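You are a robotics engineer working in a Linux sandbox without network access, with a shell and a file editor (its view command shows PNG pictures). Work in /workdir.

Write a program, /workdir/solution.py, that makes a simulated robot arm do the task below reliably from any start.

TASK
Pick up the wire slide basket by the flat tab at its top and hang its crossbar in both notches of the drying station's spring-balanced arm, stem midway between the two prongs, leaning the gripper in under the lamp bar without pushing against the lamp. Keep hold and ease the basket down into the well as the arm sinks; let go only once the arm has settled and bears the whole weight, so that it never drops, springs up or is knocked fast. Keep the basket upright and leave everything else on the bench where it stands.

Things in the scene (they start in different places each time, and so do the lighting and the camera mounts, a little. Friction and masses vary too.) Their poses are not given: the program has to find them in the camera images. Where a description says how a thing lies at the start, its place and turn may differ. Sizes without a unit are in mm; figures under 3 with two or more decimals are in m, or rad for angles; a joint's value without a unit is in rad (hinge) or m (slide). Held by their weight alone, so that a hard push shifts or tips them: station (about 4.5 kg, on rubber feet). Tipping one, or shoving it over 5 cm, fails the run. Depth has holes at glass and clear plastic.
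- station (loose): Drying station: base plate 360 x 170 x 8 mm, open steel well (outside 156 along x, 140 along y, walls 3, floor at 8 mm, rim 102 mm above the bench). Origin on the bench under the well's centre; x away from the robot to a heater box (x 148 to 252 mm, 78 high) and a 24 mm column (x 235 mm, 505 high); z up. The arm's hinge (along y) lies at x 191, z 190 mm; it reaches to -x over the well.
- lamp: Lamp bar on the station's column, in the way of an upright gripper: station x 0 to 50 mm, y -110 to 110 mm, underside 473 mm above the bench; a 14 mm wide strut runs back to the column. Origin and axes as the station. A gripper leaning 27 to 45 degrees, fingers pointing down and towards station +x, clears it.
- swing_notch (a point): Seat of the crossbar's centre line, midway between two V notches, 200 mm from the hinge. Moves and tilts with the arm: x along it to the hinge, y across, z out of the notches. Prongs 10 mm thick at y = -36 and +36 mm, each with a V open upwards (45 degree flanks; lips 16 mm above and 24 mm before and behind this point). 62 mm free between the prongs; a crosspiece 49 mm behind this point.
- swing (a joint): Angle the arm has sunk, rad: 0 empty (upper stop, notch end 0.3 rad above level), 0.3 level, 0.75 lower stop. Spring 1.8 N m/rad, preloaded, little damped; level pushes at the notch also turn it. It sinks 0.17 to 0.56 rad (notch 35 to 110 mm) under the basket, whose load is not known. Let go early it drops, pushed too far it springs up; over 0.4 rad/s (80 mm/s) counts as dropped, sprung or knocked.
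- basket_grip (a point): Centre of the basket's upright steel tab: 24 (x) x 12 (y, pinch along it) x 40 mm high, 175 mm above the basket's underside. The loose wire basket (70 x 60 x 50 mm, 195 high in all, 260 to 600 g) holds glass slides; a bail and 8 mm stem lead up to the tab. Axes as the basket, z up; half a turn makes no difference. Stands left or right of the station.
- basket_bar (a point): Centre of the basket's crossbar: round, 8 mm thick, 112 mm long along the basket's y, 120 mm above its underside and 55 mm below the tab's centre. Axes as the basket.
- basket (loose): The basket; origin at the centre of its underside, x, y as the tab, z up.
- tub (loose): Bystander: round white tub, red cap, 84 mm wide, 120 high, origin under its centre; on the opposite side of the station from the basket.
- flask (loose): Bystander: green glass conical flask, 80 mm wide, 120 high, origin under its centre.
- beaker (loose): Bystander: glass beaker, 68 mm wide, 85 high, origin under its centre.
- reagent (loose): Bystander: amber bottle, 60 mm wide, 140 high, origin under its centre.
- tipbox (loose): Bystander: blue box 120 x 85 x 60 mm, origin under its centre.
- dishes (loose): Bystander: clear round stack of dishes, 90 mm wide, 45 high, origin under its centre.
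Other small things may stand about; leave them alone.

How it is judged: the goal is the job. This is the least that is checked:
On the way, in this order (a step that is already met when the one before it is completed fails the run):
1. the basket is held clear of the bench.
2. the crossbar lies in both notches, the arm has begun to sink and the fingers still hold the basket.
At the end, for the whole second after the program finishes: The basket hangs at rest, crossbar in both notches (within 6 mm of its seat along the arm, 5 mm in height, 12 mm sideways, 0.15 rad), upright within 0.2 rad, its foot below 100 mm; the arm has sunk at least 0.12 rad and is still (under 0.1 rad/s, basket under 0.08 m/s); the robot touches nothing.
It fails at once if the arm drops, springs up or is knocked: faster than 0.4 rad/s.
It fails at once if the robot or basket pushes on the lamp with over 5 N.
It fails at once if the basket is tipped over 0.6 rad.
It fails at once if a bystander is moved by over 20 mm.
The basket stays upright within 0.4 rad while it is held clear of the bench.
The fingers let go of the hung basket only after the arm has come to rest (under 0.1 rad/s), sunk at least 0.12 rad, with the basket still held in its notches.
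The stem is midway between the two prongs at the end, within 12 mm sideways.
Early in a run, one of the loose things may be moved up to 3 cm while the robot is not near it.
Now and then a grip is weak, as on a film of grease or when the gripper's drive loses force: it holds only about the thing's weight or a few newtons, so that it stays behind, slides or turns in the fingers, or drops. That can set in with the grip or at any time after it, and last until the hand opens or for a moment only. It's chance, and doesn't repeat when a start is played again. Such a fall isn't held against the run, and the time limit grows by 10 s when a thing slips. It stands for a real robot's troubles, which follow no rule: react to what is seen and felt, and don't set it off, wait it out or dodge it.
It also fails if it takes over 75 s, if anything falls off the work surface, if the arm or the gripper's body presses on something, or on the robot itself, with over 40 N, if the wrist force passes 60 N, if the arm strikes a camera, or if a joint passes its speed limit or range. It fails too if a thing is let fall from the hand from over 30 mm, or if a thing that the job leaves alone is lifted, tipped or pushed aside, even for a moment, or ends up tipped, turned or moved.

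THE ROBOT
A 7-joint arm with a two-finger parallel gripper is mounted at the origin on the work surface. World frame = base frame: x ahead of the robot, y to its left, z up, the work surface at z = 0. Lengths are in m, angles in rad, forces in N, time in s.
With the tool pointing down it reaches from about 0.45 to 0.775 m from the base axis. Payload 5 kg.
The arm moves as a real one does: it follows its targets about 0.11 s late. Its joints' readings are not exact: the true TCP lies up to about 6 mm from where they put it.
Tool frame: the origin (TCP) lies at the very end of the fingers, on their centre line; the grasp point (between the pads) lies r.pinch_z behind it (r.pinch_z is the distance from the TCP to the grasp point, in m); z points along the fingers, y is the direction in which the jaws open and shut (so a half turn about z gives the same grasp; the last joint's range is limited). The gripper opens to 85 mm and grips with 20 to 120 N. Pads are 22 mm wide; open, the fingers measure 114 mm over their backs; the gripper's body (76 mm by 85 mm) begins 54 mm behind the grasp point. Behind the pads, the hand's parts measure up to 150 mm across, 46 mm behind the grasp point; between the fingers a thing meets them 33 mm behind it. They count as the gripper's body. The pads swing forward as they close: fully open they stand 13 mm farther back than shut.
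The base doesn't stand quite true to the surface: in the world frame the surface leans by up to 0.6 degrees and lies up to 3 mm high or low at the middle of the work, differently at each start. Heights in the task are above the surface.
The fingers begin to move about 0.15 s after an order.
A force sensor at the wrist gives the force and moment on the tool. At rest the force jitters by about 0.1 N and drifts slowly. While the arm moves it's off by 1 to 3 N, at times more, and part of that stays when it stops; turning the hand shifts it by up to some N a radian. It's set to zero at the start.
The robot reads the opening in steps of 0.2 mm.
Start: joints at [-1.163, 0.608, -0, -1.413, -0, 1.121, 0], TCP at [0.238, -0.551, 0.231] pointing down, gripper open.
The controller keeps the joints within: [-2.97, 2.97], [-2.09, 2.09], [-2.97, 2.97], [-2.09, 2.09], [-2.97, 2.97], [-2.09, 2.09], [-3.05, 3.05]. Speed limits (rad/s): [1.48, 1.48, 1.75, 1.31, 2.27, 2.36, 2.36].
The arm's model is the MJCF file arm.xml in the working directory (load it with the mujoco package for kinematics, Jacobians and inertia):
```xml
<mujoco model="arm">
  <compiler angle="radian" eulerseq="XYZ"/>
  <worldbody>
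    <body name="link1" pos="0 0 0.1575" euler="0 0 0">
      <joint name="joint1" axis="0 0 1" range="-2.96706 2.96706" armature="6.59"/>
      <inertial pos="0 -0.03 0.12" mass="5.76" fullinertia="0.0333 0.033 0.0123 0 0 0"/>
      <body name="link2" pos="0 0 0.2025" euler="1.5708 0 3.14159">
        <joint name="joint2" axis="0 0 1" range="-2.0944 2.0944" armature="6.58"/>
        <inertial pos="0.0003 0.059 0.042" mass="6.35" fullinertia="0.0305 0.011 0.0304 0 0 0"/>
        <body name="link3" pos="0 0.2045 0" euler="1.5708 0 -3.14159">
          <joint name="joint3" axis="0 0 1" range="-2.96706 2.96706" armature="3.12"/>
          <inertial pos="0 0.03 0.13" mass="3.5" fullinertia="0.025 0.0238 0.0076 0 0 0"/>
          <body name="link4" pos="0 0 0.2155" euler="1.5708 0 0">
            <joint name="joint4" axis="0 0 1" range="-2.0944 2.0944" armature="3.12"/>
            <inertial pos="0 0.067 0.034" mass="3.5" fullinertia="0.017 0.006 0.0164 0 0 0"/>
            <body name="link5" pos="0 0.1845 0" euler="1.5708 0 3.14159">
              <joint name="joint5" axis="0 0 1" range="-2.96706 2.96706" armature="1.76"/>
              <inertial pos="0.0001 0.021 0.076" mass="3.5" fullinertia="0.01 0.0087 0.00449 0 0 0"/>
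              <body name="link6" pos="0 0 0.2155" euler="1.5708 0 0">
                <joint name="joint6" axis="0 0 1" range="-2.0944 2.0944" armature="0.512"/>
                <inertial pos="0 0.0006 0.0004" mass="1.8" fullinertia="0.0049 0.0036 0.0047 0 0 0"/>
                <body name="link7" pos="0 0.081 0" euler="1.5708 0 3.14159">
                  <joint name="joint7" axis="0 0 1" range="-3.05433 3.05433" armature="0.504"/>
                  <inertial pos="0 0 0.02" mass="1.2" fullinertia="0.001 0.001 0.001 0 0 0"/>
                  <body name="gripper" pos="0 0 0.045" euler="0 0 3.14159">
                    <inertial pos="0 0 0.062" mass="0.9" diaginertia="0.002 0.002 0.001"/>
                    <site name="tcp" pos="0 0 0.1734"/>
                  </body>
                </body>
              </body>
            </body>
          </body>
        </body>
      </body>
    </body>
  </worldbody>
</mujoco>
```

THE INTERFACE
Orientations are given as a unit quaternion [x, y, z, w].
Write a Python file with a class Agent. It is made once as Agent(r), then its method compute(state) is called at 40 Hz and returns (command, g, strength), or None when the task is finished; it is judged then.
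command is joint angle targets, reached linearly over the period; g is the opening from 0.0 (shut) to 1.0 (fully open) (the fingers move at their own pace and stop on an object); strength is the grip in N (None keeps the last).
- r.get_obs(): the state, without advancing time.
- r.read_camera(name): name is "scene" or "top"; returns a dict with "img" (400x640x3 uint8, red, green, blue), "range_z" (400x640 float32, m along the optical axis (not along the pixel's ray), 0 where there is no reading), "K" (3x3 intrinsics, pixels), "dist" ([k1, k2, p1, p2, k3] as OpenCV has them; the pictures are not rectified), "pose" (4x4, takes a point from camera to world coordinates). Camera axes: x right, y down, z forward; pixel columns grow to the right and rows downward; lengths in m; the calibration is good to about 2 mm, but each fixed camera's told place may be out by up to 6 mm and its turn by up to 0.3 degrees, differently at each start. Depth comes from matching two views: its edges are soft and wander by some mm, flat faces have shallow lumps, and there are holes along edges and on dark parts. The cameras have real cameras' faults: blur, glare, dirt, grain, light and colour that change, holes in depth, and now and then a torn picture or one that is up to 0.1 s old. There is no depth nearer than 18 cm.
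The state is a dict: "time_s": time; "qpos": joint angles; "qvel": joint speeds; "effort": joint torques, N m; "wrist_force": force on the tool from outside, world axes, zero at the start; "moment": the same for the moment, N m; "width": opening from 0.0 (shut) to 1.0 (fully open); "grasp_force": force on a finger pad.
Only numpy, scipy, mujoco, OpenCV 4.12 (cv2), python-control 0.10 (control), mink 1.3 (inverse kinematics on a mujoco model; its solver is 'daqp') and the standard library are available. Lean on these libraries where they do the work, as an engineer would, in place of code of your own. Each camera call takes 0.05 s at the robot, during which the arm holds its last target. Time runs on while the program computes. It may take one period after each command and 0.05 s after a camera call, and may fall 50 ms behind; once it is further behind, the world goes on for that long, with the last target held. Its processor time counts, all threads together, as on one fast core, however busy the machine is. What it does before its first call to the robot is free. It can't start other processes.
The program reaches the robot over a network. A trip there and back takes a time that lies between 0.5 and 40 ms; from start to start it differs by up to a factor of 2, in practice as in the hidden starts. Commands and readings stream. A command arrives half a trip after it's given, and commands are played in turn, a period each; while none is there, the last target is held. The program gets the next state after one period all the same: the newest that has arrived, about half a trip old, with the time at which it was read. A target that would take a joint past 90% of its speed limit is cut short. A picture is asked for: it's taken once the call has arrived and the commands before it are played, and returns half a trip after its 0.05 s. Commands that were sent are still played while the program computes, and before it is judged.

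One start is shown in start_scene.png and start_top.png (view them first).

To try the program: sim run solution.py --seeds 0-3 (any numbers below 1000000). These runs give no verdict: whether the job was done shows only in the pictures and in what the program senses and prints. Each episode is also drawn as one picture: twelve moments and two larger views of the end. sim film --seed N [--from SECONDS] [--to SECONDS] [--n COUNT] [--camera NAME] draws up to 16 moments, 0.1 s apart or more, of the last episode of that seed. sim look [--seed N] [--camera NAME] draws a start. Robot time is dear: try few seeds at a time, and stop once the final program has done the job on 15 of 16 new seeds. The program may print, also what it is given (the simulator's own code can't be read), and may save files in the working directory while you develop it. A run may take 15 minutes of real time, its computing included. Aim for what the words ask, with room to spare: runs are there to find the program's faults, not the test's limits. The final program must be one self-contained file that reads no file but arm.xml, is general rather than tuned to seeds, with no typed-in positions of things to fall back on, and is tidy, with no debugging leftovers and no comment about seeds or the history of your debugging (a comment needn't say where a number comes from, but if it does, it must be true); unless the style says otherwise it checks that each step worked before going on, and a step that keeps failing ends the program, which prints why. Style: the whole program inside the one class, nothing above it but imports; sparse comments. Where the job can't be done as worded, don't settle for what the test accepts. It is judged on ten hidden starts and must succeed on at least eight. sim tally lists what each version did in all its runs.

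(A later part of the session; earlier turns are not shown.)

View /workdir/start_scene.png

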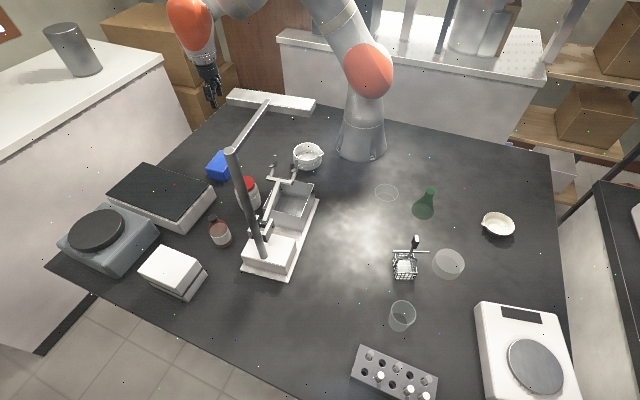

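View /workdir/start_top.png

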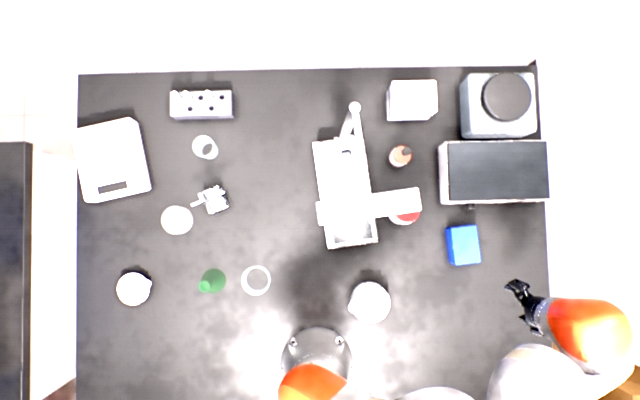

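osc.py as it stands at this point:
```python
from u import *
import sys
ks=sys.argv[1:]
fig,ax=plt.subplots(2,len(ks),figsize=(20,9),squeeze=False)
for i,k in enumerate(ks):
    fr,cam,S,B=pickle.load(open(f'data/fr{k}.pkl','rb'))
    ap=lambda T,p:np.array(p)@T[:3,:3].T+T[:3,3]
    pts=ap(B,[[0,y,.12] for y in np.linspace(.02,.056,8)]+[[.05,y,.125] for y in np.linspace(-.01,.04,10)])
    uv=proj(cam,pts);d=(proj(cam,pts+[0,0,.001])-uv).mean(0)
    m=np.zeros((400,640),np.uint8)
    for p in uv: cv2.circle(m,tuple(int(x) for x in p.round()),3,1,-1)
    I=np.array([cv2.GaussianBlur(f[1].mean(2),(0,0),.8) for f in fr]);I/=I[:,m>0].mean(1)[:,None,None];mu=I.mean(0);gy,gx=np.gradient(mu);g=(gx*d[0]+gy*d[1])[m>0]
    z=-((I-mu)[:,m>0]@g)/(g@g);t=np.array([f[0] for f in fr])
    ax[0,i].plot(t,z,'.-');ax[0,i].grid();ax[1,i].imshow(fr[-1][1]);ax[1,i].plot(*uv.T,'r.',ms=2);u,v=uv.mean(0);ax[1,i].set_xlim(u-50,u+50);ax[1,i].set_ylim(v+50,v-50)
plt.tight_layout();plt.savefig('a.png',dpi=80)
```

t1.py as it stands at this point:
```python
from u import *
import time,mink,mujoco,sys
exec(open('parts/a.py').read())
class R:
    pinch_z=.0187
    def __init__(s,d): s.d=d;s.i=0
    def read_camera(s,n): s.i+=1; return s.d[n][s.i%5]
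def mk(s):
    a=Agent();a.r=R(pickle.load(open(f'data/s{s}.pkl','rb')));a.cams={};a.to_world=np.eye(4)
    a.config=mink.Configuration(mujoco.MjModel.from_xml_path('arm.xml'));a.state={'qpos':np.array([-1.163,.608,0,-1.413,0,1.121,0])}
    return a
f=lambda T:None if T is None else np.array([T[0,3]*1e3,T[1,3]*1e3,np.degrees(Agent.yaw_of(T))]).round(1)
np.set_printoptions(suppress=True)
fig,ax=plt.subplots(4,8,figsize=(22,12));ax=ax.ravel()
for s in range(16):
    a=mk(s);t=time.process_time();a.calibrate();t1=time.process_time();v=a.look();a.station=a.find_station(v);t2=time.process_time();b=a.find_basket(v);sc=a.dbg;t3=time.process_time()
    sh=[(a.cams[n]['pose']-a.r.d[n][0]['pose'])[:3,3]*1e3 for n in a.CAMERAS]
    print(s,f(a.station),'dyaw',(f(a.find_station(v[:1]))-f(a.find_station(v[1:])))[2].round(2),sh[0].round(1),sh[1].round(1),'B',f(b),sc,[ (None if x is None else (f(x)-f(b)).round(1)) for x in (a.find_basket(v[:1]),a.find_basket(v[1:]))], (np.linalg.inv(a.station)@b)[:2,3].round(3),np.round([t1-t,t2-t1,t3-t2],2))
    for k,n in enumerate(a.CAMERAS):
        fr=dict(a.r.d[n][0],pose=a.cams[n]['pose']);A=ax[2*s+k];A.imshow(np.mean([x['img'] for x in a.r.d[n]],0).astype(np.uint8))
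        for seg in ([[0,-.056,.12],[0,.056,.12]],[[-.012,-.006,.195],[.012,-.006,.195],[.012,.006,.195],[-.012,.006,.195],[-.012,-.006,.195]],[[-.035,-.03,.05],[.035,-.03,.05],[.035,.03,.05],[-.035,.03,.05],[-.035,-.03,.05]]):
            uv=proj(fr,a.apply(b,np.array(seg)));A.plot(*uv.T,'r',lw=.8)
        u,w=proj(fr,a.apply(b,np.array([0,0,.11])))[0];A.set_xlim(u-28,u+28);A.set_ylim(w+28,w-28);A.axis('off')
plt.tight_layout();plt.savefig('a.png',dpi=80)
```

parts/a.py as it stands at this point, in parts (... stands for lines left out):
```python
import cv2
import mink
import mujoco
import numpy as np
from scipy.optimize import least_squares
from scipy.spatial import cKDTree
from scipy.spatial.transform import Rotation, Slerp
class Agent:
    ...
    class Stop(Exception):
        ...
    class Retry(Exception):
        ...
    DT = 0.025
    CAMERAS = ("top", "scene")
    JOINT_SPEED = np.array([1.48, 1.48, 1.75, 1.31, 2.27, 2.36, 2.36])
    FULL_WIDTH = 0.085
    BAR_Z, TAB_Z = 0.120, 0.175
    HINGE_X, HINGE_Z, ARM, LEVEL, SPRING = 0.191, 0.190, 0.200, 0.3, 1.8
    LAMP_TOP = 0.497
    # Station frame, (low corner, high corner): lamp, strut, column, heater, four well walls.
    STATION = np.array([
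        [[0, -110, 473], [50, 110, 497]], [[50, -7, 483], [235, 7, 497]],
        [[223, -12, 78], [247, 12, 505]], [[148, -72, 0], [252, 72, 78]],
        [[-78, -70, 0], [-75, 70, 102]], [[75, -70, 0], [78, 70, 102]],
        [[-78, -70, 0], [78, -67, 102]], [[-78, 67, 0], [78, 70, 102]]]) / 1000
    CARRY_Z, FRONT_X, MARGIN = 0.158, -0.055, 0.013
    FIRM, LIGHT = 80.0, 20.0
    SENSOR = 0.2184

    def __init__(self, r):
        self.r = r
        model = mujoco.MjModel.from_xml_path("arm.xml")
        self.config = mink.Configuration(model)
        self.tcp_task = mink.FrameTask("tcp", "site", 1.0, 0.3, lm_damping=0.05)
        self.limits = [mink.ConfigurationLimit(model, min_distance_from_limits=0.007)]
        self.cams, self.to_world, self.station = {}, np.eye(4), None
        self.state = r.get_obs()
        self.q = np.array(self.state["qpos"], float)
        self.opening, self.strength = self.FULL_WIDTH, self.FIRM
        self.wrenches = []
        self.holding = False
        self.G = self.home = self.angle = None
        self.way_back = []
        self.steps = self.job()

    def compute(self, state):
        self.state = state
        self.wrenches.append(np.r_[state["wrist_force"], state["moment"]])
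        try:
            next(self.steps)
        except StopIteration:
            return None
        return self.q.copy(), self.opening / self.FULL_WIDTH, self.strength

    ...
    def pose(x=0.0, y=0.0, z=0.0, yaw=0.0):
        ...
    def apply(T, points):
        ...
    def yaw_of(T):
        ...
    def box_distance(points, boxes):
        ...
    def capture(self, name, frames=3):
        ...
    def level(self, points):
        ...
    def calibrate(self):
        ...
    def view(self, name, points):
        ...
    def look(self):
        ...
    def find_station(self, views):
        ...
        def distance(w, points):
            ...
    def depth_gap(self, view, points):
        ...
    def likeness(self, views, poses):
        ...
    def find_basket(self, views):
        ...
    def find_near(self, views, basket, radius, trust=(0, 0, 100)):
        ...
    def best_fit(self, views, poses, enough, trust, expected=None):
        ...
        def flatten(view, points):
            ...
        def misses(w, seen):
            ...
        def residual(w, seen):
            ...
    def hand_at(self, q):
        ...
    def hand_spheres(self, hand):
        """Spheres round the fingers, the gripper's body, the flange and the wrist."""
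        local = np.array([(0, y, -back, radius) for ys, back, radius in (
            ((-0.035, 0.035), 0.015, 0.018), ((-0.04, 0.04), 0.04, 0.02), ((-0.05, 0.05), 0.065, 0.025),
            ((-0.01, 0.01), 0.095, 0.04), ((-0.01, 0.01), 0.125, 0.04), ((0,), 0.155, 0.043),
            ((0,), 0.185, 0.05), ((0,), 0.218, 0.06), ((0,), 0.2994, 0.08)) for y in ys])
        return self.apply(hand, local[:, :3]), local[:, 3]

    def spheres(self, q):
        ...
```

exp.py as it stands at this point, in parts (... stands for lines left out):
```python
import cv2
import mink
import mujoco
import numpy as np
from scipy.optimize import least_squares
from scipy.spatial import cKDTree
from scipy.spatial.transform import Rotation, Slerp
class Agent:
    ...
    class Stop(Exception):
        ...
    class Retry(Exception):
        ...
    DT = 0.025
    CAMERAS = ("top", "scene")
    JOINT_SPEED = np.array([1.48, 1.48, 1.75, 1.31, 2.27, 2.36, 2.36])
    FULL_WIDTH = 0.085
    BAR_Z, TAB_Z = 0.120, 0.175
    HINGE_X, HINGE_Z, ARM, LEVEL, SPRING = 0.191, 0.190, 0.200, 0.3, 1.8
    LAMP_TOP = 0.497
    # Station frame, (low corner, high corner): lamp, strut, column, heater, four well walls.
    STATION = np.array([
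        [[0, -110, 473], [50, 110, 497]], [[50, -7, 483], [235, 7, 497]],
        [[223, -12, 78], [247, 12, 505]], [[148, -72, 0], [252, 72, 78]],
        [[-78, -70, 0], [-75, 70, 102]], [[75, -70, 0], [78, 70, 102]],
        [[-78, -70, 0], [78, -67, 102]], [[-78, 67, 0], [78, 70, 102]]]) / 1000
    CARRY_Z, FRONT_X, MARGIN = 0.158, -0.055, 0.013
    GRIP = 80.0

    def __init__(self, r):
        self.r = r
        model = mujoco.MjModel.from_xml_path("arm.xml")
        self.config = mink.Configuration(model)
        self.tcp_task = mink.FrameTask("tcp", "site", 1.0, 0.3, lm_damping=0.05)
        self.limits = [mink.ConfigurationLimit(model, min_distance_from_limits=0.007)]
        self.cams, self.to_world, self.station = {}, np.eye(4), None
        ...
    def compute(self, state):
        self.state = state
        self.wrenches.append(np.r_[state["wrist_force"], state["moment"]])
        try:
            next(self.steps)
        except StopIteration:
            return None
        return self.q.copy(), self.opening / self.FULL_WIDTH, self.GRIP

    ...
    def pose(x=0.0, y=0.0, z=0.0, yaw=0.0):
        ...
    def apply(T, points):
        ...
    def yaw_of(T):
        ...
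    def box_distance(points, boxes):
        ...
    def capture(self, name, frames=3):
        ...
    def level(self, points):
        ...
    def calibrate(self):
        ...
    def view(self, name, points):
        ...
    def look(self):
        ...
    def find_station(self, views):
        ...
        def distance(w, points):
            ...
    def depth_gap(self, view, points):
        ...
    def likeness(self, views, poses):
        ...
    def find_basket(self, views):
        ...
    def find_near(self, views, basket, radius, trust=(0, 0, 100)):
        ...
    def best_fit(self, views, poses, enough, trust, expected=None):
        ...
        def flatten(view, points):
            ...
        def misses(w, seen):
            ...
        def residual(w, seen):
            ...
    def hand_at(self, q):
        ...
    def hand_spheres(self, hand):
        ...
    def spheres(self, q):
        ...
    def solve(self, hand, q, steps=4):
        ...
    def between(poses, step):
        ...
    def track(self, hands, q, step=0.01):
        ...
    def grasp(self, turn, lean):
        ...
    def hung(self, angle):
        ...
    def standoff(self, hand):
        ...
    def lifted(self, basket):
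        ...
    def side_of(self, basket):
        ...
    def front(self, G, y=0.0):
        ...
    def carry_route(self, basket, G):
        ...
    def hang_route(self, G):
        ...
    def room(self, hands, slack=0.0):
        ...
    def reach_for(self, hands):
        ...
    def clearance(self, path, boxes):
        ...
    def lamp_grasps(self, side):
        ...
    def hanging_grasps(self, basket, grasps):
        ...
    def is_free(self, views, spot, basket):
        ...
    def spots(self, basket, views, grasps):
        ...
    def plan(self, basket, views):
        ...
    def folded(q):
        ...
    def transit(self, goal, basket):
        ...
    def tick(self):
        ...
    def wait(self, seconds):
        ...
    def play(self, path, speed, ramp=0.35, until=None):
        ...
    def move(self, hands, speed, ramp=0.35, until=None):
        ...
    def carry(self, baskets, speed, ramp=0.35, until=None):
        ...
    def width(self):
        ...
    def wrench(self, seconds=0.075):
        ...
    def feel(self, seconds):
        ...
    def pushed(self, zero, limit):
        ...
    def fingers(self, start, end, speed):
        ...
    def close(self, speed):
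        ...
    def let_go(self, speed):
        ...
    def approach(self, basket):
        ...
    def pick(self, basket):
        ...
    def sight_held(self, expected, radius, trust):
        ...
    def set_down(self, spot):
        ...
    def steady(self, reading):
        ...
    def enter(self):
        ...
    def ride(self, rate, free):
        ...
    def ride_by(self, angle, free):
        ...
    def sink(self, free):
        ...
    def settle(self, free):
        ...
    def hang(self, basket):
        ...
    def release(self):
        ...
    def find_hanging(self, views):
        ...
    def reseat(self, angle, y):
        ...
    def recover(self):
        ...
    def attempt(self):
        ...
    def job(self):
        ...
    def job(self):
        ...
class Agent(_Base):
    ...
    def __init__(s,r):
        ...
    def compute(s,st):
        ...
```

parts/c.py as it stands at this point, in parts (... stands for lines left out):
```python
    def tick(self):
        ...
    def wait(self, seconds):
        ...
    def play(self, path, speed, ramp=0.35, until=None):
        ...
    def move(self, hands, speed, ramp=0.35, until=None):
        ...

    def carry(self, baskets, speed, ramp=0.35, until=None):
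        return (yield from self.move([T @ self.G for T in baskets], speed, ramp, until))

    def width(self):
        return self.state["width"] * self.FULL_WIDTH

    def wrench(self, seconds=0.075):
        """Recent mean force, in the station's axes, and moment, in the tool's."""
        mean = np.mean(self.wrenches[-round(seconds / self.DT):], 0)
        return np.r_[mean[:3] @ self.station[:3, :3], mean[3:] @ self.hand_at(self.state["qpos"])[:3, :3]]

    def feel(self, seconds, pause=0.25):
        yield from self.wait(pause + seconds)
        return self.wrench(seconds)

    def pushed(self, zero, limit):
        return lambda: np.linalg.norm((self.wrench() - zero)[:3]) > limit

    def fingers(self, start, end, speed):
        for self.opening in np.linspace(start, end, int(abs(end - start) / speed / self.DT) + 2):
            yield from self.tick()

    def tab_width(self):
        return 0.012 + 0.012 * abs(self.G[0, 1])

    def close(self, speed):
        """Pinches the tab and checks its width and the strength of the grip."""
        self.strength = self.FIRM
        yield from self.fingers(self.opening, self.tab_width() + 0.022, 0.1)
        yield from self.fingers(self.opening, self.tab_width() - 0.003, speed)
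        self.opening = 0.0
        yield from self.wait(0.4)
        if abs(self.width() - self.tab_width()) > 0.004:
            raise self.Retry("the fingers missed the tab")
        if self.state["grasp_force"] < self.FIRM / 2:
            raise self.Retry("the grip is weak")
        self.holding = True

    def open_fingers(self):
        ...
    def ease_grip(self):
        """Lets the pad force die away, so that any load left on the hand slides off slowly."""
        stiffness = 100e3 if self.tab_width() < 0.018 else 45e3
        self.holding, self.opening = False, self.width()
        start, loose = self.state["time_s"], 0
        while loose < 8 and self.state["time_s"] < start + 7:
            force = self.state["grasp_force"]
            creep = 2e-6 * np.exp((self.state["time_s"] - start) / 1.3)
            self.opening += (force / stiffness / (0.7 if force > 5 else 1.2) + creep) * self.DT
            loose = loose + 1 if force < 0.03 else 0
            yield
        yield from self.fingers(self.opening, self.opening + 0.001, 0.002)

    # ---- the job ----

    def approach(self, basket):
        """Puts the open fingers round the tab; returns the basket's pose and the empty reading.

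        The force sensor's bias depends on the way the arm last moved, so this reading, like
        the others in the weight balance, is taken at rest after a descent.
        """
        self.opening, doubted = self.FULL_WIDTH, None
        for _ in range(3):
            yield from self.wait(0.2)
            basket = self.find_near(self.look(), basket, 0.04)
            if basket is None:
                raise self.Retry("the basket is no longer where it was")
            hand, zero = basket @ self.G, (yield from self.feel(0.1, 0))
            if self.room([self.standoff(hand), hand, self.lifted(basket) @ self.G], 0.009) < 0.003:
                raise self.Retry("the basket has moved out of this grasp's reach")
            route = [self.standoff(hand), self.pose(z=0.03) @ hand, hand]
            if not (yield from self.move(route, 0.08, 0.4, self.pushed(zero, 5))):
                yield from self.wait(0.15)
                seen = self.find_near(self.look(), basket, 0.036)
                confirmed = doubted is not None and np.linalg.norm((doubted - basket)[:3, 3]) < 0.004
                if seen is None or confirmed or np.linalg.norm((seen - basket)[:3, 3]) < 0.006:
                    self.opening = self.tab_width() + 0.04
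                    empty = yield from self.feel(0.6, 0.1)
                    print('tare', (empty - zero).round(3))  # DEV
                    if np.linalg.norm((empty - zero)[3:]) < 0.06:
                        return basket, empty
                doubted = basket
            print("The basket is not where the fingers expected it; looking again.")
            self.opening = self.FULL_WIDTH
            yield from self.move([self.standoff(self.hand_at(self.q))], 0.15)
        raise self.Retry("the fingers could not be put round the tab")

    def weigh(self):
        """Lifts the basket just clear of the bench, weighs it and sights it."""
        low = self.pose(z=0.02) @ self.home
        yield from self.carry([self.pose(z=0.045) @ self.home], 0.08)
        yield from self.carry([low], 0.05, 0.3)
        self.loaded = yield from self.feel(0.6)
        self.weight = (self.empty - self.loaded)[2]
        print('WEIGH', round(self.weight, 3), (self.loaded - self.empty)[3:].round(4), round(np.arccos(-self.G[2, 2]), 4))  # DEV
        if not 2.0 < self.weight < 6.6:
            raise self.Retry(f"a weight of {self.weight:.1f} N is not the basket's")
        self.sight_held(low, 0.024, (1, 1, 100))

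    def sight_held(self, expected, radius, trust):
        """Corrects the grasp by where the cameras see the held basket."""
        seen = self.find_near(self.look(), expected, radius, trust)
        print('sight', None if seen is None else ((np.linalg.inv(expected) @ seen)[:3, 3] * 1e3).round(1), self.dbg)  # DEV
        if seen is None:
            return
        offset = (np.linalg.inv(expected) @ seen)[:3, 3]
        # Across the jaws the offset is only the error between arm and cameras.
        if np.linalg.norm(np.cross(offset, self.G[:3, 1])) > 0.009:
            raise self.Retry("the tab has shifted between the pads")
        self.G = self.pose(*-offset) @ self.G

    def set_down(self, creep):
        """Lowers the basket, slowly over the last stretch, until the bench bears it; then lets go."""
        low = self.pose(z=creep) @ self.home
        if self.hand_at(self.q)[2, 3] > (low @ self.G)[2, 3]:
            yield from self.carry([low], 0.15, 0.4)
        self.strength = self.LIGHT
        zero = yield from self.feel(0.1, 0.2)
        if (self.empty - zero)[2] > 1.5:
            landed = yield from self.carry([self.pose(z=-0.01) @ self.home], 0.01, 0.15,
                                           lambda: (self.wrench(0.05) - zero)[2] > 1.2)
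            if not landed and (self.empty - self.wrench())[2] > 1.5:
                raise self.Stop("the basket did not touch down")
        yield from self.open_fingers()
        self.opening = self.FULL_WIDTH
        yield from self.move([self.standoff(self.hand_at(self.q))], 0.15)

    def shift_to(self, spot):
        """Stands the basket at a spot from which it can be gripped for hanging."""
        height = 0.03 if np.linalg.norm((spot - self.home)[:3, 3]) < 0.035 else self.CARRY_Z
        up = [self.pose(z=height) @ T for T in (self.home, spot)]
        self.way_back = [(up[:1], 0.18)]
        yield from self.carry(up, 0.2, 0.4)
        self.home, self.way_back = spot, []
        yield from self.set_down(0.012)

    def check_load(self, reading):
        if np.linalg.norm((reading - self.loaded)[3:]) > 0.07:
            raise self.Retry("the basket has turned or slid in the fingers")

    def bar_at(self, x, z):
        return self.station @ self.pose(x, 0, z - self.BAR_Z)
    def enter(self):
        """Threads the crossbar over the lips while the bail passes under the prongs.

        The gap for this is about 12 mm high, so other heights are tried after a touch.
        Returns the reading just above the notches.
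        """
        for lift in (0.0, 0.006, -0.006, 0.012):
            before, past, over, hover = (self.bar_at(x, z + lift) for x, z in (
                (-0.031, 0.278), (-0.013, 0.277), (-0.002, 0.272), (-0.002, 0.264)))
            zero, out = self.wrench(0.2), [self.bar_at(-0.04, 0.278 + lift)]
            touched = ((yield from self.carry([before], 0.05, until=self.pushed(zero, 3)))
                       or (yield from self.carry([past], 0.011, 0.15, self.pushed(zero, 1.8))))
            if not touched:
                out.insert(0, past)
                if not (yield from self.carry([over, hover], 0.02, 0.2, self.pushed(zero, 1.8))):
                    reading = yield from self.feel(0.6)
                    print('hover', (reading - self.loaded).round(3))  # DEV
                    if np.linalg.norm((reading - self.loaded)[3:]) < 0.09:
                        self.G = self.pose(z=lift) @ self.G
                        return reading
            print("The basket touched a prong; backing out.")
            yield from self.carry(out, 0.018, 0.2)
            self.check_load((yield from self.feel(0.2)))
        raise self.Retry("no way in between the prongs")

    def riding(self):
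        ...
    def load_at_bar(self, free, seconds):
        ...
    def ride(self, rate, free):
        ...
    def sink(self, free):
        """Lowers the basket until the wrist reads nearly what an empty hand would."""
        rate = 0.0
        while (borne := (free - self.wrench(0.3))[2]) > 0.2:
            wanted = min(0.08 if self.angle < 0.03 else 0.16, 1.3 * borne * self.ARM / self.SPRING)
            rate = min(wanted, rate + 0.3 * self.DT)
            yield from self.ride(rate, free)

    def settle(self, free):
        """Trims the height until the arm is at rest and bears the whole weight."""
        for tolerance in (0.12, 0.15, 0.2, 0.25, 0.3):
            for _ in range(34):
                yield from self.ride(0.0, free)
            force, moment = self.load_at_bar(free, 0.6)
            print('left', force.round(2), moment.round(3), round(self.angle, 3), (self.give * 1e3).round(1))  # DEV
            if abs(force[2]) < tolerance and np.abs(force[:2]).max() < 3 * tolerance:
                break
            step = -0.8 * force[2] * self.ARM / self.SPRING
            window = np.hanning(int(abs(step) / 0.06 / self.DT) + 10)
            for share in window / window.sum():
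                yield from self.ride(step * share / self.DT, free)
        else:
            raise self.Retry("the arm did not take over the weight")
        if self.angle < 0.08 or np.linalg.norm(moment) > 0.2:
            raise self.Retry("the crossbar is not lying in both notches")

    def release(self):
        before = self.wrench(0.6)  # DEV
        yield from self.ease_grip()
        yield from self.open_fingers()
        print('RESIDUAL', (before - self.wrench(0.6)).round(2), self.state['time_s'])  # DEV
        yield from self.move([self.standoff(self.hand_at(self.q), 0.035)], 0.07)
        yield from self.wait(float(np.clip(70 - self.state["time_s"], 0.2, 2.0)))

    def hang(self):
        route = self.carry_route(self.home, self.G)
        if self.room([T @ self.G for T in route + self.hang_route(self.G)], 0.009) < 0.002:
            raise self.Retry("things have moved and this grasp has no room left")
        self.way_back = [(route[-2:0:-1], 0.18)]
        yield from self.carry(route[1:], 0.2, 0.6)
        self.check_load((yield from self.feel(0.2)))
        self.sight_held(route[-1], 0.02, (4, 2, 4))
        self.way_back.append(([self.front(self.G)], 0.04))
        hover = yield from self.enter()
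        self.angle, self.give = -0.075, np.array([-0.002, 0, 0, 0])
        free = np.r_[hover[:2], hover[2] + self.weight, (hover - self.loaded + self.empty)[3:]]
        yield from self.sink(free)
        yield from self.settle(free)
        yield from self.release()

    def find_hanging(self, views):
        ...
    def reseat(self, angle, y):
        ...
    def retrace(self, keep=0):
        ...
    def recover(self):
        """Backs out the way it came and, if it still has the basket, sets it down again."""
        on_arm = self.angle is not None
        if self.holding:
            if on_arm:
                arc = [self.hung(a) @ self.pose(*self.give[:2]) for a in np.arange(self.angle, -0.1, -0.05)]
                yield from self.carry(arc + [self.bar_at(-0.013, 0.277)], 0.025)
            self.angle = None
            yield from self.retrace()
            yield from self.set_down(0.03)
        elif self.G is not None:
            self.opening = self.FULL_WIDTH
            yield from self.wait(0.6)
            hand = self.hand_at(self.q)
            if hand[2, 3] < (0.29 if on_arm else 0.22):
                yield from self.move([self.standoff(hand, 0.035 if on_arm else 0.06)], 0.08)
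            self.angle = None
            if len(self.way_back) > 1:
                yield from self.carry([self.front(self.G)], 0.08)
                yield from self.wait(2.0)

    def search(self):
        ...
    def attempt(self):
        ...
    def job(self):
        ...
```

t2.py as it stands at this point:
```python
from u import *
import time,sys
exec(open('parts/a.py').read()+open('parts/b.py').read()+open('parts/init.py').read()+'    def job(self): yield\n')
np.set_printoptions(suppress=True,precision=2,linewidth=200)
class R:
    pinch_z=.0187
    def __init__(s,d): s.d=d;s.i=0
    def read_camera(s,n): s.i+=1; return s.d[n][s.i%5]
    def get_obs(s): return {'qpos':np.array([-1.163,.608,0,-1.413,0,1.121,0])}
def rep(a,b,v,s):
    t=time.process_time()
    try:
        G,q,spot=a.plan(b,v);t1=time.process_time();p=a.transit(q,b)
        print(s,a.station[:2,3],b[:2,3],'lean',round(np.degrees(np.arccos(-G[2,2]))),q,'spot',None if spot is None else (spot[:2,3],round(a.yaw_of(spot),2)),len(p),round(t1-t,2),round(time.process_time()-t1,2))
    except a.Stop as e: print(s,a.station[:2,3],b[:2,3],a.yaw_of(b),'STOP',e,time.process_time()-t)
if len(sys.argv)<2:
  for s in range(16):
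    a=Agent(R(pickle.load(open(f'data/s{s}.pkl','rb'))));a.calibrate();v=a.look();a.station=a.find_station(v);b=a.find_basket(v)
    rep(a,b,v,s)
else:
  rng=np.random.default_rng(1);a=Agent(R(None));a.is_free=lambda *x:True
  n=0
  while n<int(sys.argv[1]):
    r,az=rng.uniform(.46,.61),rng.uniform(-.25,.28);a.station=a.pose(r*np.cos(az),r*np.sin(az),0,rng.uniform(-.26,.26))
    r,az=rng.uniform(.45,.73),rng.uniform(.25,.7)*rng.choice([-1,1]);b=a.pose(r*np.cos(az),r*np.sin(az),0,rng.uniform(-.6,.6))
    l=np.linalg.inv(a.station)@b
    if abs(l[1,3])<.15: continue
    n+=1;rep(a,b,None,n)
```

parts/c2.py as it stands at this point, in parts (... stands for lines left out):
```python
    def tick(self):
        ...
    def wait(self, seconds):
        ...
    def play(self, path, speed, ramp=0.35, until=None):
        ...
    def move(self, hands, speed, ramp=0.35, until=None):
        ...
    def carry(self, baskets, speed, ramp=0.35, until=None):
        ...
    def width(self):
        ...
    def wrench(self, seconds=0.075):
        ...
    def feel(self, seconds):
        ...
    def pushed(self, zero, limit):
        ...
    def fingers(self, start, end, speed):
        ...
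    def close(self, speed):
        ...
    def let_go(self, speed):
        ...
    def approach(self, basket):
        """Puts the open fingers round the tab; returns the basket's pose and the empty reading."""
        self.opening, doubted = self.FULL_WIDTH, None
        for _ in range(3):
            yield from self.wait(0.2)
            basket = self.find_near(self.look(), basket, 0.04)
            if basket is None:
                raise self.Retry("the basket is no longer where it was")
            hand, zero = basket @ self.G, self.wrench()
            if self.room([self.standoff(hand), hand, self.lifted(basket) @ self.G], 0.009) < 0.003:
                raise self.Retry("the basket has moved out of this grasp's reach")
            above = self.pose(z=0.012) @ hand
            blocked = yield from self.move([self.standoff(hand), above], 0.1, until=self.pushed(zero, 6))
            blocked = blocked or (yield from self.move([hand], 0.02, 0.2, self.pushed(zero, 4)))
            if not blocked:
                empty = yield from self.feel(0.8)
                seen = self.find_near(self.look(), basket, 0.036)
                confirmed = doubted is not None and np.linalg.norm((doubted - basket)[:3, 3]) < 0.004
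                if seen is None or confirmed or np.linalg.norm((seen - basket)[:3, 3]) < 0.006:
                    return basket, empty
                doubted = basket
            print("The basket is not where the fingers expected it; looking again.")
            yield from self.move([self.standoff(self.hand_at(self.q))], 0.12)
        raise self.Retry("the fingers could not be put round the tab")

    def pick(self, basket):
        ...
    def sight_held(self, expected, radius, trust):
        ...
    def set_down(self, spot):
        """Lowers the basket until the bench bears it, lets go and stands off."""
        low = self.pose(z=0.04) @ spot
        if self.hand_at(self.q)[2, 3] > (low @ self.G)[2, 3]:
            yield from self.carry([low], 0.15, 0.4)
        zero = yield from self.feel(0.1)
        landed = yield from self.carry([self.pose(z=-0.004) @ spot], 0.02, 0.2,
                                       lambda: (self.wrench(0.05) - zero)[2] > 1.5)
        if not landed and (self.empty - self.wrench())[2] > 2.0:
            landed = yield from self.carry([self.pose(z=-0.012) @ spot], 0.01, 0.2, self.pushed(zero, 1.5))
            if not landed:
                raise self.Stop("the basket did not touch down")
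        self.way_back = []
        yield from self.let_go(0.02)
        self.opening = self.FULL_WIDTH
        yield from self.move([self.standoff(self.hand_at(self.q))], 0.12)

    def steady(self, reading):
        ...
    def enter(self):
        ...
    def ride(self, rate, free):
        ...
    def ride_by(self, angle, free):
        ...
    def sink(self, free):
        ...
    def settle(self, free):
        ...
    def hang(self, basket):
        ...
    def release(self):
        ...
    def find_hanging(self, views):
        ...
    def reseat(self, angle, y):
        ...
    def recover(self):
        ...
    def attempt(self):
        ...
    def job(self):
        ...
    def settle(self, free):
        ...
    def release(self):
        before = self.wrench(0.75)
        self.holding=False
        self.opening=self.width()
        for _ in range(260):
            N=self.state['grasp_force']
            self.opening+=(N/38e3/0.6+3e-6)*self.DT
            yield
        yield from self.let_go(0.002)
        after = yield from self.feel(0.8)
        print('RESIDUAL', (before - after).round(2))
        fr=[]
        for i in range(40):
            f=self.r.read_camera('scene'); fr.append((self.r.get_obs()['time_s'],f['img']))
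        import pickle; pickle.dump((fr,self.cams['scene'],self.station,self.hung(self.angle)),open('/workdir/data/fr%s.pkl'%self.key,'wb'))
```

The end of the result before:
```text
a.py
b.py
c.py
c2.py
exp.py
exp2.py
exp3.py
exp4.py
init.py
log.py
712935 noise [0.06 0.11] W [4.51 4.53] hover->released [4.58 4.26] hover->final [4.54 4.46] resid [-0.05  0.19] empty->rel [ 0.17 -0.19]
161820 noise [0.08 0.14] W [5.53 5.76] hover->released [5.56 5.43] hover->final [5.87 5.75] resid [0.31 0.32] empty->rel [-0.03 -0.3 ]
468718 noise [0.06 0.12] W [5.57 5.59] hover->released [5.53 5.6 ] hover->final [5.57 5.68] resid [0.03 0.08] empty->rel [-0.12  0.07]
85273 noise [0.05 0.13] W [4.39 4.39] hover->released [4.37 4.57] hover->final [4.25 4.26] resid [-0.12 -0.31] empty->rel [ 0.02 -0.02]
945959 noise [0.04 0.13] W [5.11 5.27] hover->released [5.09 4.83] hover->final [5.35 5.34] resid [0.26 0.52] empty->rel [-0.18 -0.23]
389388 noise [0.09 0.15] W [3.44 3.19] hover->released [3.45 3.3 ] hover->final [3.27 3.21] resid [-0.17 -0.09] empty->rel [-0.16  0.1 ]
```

```bash
cd /workdir; python - <<'E'
def sub(s,a,b,n=1):
    assert s.count(a)>=1,a
    return s.replace(a,b)
s=open('parts/a.py').read()
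s=sub(s,"    FIRM, LIGHT = 80.0, 20.0\n    SENSOR = 0.2184\n","    GRIP = 80.0\n    SENSOR, WRIST = 0.2184, 0.2994  # behind the TCP\n    # A reading: wrist force, wrist moment, upward force on the hand by the joint torques.\n    FORCE, MOMENT, LIFT = slice(0, 3), slice(3, 6), 6\n")
s=sub(s,"self.FULL_WIDTH, self.strength\n","self.FULL_WIDTH, self.GRIP\n")
s=sub(s,"        self.opening, self.strength = self.FULL_WIDTH, self.FIRM\n","        self.opening = self.FULL_WIDTH\n")
s=sub(s,'''self.wrenches.append(np.r_[state["wrist_force"], state["moment"]])''','''self.readings.append(np.r_[state["wrist_force"], state["moment"], self.lift_by_torque()])''')
s=sub(s,"self.wrenches = []","self.readings = []")
s=sub(s,"        self.config = mink.Configuration(model)\n","        self.config, self.statics = mink.Configuration(model), mujoco.MjData(model)\n")
s=sub(s,"((0,), 0.2994, 0.08))","((0,), self.WRIST, 0.08))")
open('parts/a.py','w').write(s)
s=open('parts/b.py').read()
s=sub(s,"-0.2994","-self.WRIST")
open('parts/b.py','w').write(s)

s=open('parts/c.py').read()
a=s.index('    def wrench('); b=s.index('    def fingers(')
s=s[:a]+'''    def lift_by_torque(self):
        """Upward force on the hand by the joint torques; at rest far steadier than the wrist sensor."""
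        model, data = self.config.model, self.statics
        data.qpos[:] = self.state["qpos"]
        mujoco.mj_forward(model, data)
        tcp = data.site("tcp")
        crossbar = tcp.xpos - self.r.pinch_z * tcp.xmat[2::3] - (0, 0, self.TAB_Z - self.BAR_Z)
        jacobian = np.zeros((3, model.nv))
        mujoco.mj_jac(model, data, jacobian, None, crossbar, model.body("gripper").id)
        return np.linalg.lstsq(jacobian.T, data.qfrc_bias - self.state["effort"], rcond=None)[0][2]

    def reading(self, seconds=0.075):
        """Recent mean reading, with the force in the station's axes and the moment in the tool's."""
        mean = np.mean(self.readings[-round(seconds / self.DT):], 0)
        tool = self.hand_at(self.state["qpos"])[:3, :3]
        return np.r_[mean[self.FORCE] @ self.station[:3, :3], mean[self.MOMENT] @ tool, mean[self.LIFT]]

    def feel(self, seconds, pause=0.25):
        yield from self.wait(pause + seconds)
        return self.reading(seconds)

    def pushed(self, zero, limit):
        return lambda: np.linalg.norm((self.reading() - zero)[self.FORCE]) > limit

'''+s[b:]
s=s.replace('self.wrench(','self.reading(').replace(')[3:]) ',')[self.MOMENT]) ')
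s=sub(s,"        self.strength = self.FIRM\n","")
s=sub(s,'''        if self.state["grasp_force"] < self.FIRM / 2:
''','''        if self.grip_is_weak():
''')
s=sub(s,"    def close(",'''    def grip_is_weak(self):
        return self.state["grasp_force"] < self.GRIP / 2

    def close(''')
a=s.index('        start, loose = '); b=s.index('    # ---- the job')
s=s[:a]+'''        start = last = self.state["time_s"]
        loose = 0
        while loose < 6 and last < start + 7:
            now, force = self.state["time_s"], self.state["grasp_force"]
            creep = 2e-6 * np.exp((now - start) / 1.3)
            self.opening += (force * softness * (1 if force > 3 else 0.5) + creep) * min(now - last, 0.15)
            last, loose = now, loose + 1 if force < 0.05 else 0
            yield
        yield from self.fingers(self.opening, self.opening + 0.001, 0.002)

'''+s[b:]
s=sub(s,"stiffness = 100e3 if self.tab_width() < 0.018 else 45e3","softness = 2.1e-5 if self.tab_width() < 0.018 else 3.0e-5  # m/s of opening per N")
s=sub(s,'''        """Puts the open fingers round the tab; returns the basket's pose and the empty reading.

        The force sensor's bias depends on the way the arm last moved, so this reading, like
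        the others in the weight balance, is taken at rest after a descent.
        """''','''        """Puts the open fingers round the tab; returns the basket's pose and the empty reading."""''')
s=sub(s,"                    print('tare', (empty - zero).round(3))  # DEV\n","")
a=s.index('        yield from self.carry([self.pose(z=0.045)'); b=s.index('    def sight_held')
s=s[:a]+'''        yield from self.carry([low], 0.04)
        self.loaded = yield from self.feel(0.6, 0.35)
        change = self.empty - self.loaded
        self.weight = change[self.LIFT]
        print('WEIGH', change[[6, 2]].round(2))  # DEV
        if not 2.2 < self.weight < 6.3 or abs(change[2] - self.weight) > 1.2:
            raise self.Retry(f"a weight of {self.weight:.1f} N is not the basket's")
        self.sight_held(low, 0.024, (1, 1, 100))
        self.check_load(self.loaded)

'''+s[b:]
a=s.index('        self.strength = self.LIGHT'); b=s.index("        yield from self.open_fingers()\n        self.opening = self.FULL_WIDTH")
s=s[:a]+'''        zero = yield from self.feel(0.1)
        if (self.empty - zero)[self.LIFT] > 1.5:
            landed = yield from self.carry([self.pose(z=-0.012) @ self.home], 0.006, 0.1,
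                                           lambda: (self.reading(0.025) - zero)[2] > 1.5)
            if not landed and (self.empty - self.reading())[self.LIFT] > 1.5:
                raise self.Stop("the basket did not touch down")
'''+s[b:]
s=sub(s,'''        low = self.pose(z=creep) @ self.home
        if self.hand_at(self.q)[2, 3] > (low @ self.G)[2, 3]:
            yield from self.carry([low], 0.15, 0.4)
''','''        high = self.pose(z=0.035) @ self.home
        if self.hand_at(self.q)[2, 3] > (high @ self.G)[2, 3]:
            yield from self.carry([high], 0.15, 0.4)
        # The bench is stiff: how far the basket hangs below the hand has to be seen or felt for.
        yield from self.wait(0.15)
        expected = self.hand_at(self.q) @ np.linalg.inv(self.G)
        seen = self.find_near(self.look(), expected, 0.02, (4, 2, 2))
        print('setdown', expected[2, 3].round(3), None if seen is None else ((seen - expected)[:3, 3] * 1e3).round(1))  # DEV
        if seen is not None and np.linalg.norm((seen - expected)[:3, 3]) < 0.007 and expected[2, 3] > 0.012:
            yield from self.carry([self.pose(z=0.011) @ self.home], 0.05, 0.3)
''')
s=sub(s,"def set_down(self, creep)","def set_down(self)");s=sub(s,"self.set_down(0.012)","self.set_down()");s=sub(s,"self.set_down(0.03)","self.set_down()")
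s=sub(s,'''            raise self.Retry("the basket has turned or slid in the fingers")
''','''            raise self.Retry("the basket has turned or slid in the fingers")
        if self.grip_is_weak() and self.state["time_s"] < self.LAST_REGRIP:
            raise self.Retry("the grip has gone weak")
''')
s=sub(s,"        force, moment = np.split(self.reading(seconds) - free, 2)\n","        change = self.reading(seconds) - free\n        force, moment = change[self.FORCE], change[self.MOMENT]\n")
s=sub(s,"until the wrist reads nearly what an empty hand would","until the hand bears next to none of it")
s=sub(s,"(free - self.reading(0.3))[2]) > 0.2:","(free - self.reading(0.3))[self.LIFT]) > 0.15:")
a=s.index('        for tolerance in'); b=s.index('            window = np.hanning(int(abs(step)')
s=s[:a]+'''        for tolerance in (0.07, 0.07, 0.1, 0.15, 0.25):
            for _ in range(36):
                yield from self.ride(0.0, free)
            force, moment = self.load_at_bar(free, 0.6)
            borne = (free - self.reading(0.6))[self.LIFT]
            print('left', round(-borne, 2), force.round(2), moment.round(3), round(self.angle, 3), (self.give * 1e3).round(1))  # DEV
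            if abs(borne) < tolerance and np.abs(force).max() < 0.5 + 3 * tolerance:
                break
            step = borne * self.ARM / self.SPRING
'''+s[b:]
s=sub(s,"        free = np.r_[hover[:2], hover[2] + self.weight, (hover - self.loaded + self.empty)[3:]]\n","        free = hover + self.empty - self.loaded\n        free[self.FORCE] = hover[self.FORCE] + (0, 0, self.weight)\n")
s=sub(s,"            print('hover', (reading - self.loaded).round(3))  # DEV\n".replace("            print","                    print"),"")
s=sub(s,"(before - self.reading(0.6)).round(2)","(before - self.reading(0.6))[6].round(2)")
open('parts/c.py','w').write(s)
s=open('parts/a.py').read()
s=sub(s,"    GRIP = 80.0\n","    GRIP = 80.0\n    LAST_REGRIP = 38.0  # s; later than this there is no time to start afresh\n")
open('parts/a.py','w').write(s)
E
grep -n "3:\]" parts/c.py
cat > parts/film.py <<'E'

_Log=Agent
class Agent(_Log):
    fr=None;n=0
    def release(s):
        s.fr=[];yield from super().release()
        import pickle; pickle.dump((s.fr,s.cams['scene'],s.station,s.hung(s.angle)),open('/workdir/data/fr%s.pkl'%s.key,'wb'));s.fr=None
    def compute(s,st):
        out=super().compute(st);s.n+=1
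        if s.fr is not None and s.n%2==0 and s.state['grasp_force']<3: s.fr.append((st['time_s'],s.r.read_camera('scene')['img'])) 
        return out
    def settle(s,free):
        free=free.copy();free[6]+=BIAS.get(s.key,0)
        yield from super().settle(free)
BIAS={'29336':-0.4,'812735':0.4}
E
cat parts/{a,b,c,log,film}.py > dev.py; sim run dev.py --seeds 2,3,11; python osc.py 29336 812735 468718
```

View /workdir/a.png

```text
seed 2: ran (46.51 s, 1.32 s of it while the program computed)
  peaks (forces smoothed over 0.04 s; joint_speed as a share of its limit): {'wrist_N': 6.91, 'joint_speed': 0.6}
  printed:
    key 29336
    plan 26 False [ 0.51  -0.166] [0.558 0.067] 1.025
    WEIGH [5.38 5.62]
    sight None 3
    sight [ 1.3  0.  -0. ] 11
    left 0.34 [-0.05  0.2   0.14] [-0.004  0.033  0.008] 0.477 [ 0.9 -0.2  1.4  0.9]
    left -0.03 [ 0.06 -0.08 -0.45] [0.015 0.048 0.008] 0.44 [ 0.9 -0.3  1.4  0.9]
    RESIDUAL -0.38 36.3167
    Traceback (most recent call last):
      File "/workdir/dev.py", line 925, in compute
        try: out=super().compute(st)
                 ~~~~~~~~~~~~~~~^^^^
      File "/workdir/dev.py", line 63, in compute
        next(self.steps)
        ~~~~^^^^^^^^^^^^
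      File "/workdir/dev.py", line 903, in job
        if (yield from self.attempt()):
            ^^^^^^^^^^^^^^^^^^^^^^^^^
      File "/workdir/dev.py", line 892, in attempt
        yield from self.hang()
      File "/workdir/dev.py", line 807, in hang
        yield from self.release()
      File "/workdir/dev.py", line 939, in release
        import pickle; pickle.dump((s.fr,s.cams['scene'],s.station,s.hung(s.angle)),open('/workdir/data/fr%s.pkl'%s.key,'wb'));s.fr=None
                       ~~~~~~~~~~~^^^^^^^^^^^^^^^^^^^^^^^^^^^^^^^^^^^^^^^^^^^^^^^^^^^^^^^^^^^^^^^^^^^^^^^^^^^^^^^^^^^^^^^^^^^^
    OSError: [Errno 27] File too large
seed 3: ran (51.75 s, 1.43 s of it while the program computed)
  peaks (forces smoothed over 0.04 s; joint_speed as a share of its limit): {'wrist_N': 7.22, 'joint_speed': 0.52}
  printed:
    key 812735
    plan 66 False [ 0.493 -0.224] [0.471 0.004] 1.0
    The basket is not where the fingers expected it; looking again.
    WEIGH [5.67 6.08]
    sight [ 0.4  1.1 -0. ] 8
    sight [-0.3 -3.2 -0.6] 12
    left -0.43 [-0.1   0.22 -0.13] [-0.013 -0.016 -0.015] 0.489 [ 0.7  0.   0.8 -1.2]
    left 0.07 [ 0.05 -0.14  0.57] [-0.033 -0.004 -0.003] 0.537 [ 0.7  0.   0.5 -1.2]
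    left -0.05 [0.06 0.11 0.18] [-0.009  0.011 -0.001] 0.529 [ 0.7 -0.   0.5 -1.3]
    RESIDUAL 0.26 42.1333
    Traceback (most recent call last):
      File "/workdir/dev.py", line 925, in compute
        try: out=super().compute(st)
                 ~~~~~~~~~~~~~~~^^^^
      File "/workdir/dev.py", line 63, in compute
        next(self.steps)
        ~~~~^^^^^^^^^^^^
      File "/workdir/dev.py", line 903, in job
        if (yield from self.attempt()):
            ^^^^^^^^^^^^^^^^^^^^^^^^^
      File "/workdir/dev.py", line 892, in attempt
        yield from self.hang()
      File "/workdir/dev.py", line 807, in hang
        yield from self.release()
      File "/workdir/dev.py", line 939, in release
        import pickle; pickle.dump((s.fr,s.cams['scene'],s.station,s.hung(s.angle)),open('/workdir/data/fr%s.pkl'%s.key,'wb'));s.fr=None
                       ~~~~~~~~~~~^^^^^^^^^^^^^^^^^^^^^^^^^^^^^^^^^^^^^^^^^^^^^^^^^^^^^^^^^^^^^^^^^^^^^^^^^^^^^^^^^^^^^^^^^^^^
    OSError: [Errno 27] File too large
seed 11: ran (66.58 s, 2.02 s of it while the program computed)
  peaks (forces smoothed over 0.04 s; joint_speed as a share of its limit): {'wrist_N': 15.74, 'joint_speed': 0.65}
  printed:
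    key 468718
    plan 15 True [0.392 0.231] [0.544 0.095] 1.15
    setdown 0.03 [-0.5 -4.5  2.4]
    plan 26 False [0.389 0.224] [0.544 0.095] 17.9833
    WEIGH [5.57 5.74]
    sight [-1. -5.  0.] 10
    sight [-0.6  1.5  0.9] 12
    left -0.33 [-0.12 -0.21 -0.27] [ 0.046 -0.015  0.012] 0.453 [ 0.4  0.2 -1.6 -1. ]
    left 0.18 [-0.01 -0.05  0.27] [ 0.026 -0.028  0.005] 0.489 [ 0.5  0.2 -1.5 -1. ]
    left -0.07 [ 0.13 -0.22 -0.22] [ 0.026 -0.041  0.007] 0.469 [ 0.5  0.2 -1.4 -1. ]
    RESIDUAL -0.06 55.5333
    Traceback (most recent call last):
      File "/workdir/dev.py", line 925, in compute
        try: out=super().compute(st)
                 ~~~~~~~~~~~~~~~^^^^
      File "/workdir/dev.py", line 63, in compute
        next(self.steps)
        ~~~~^^^^^^^^^^^^
      File "/workdir/dev.py", line 903, in job
        if (yield from self.attempt()):
            ^^^^^^^^^^^^^^^^^^^^^^^^^
      File "/workdir/dev.py", line 892, in attempt
        yield from self.hang()
      File "/workdir/dev.py", line 807, in hang
        yield from self.release()
      File "/workdir/dev.py", line 939, in release
        import pickle; pickle.dump((s.fr,s.cams['scene'],s.station,s.hung(s.angle)),open('/workdir/data/fr%s.pkl'%s.key,'wb'));s.fr=None
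                       ~~~~~~~~~~~^^^^^^^^^^^^^^^^^^^^^^^^^^^^^^^^^^^^^^^^^^^^^^^^^^^^^^^^^^^^^^^^^^^^^^^^^^^^^^^^^^^^^^^^^^^^
    OSError: [Errno 27] File too large
seed 2 drawn, picture: /workdir/pics/film_44_2.png
seed 3 drawn, picture: /workdir/pics/film_44_3.png
seed 11 drawn, picture: /workdir/pics/film_44_11.png
3 run
Traceback (most recent call last):
  File "/workdir/osc.py", line 6, in <module>
    fr,cam,S,B=pickle.load(open(f'data/fr{k}.pkl','rb'))
               ~~~~~~~~~~~^^^^^^^^^^^^^^^^^^^^^^^^^^^^^^
_pickle.UnpicklingError: pickle data was truncated
```

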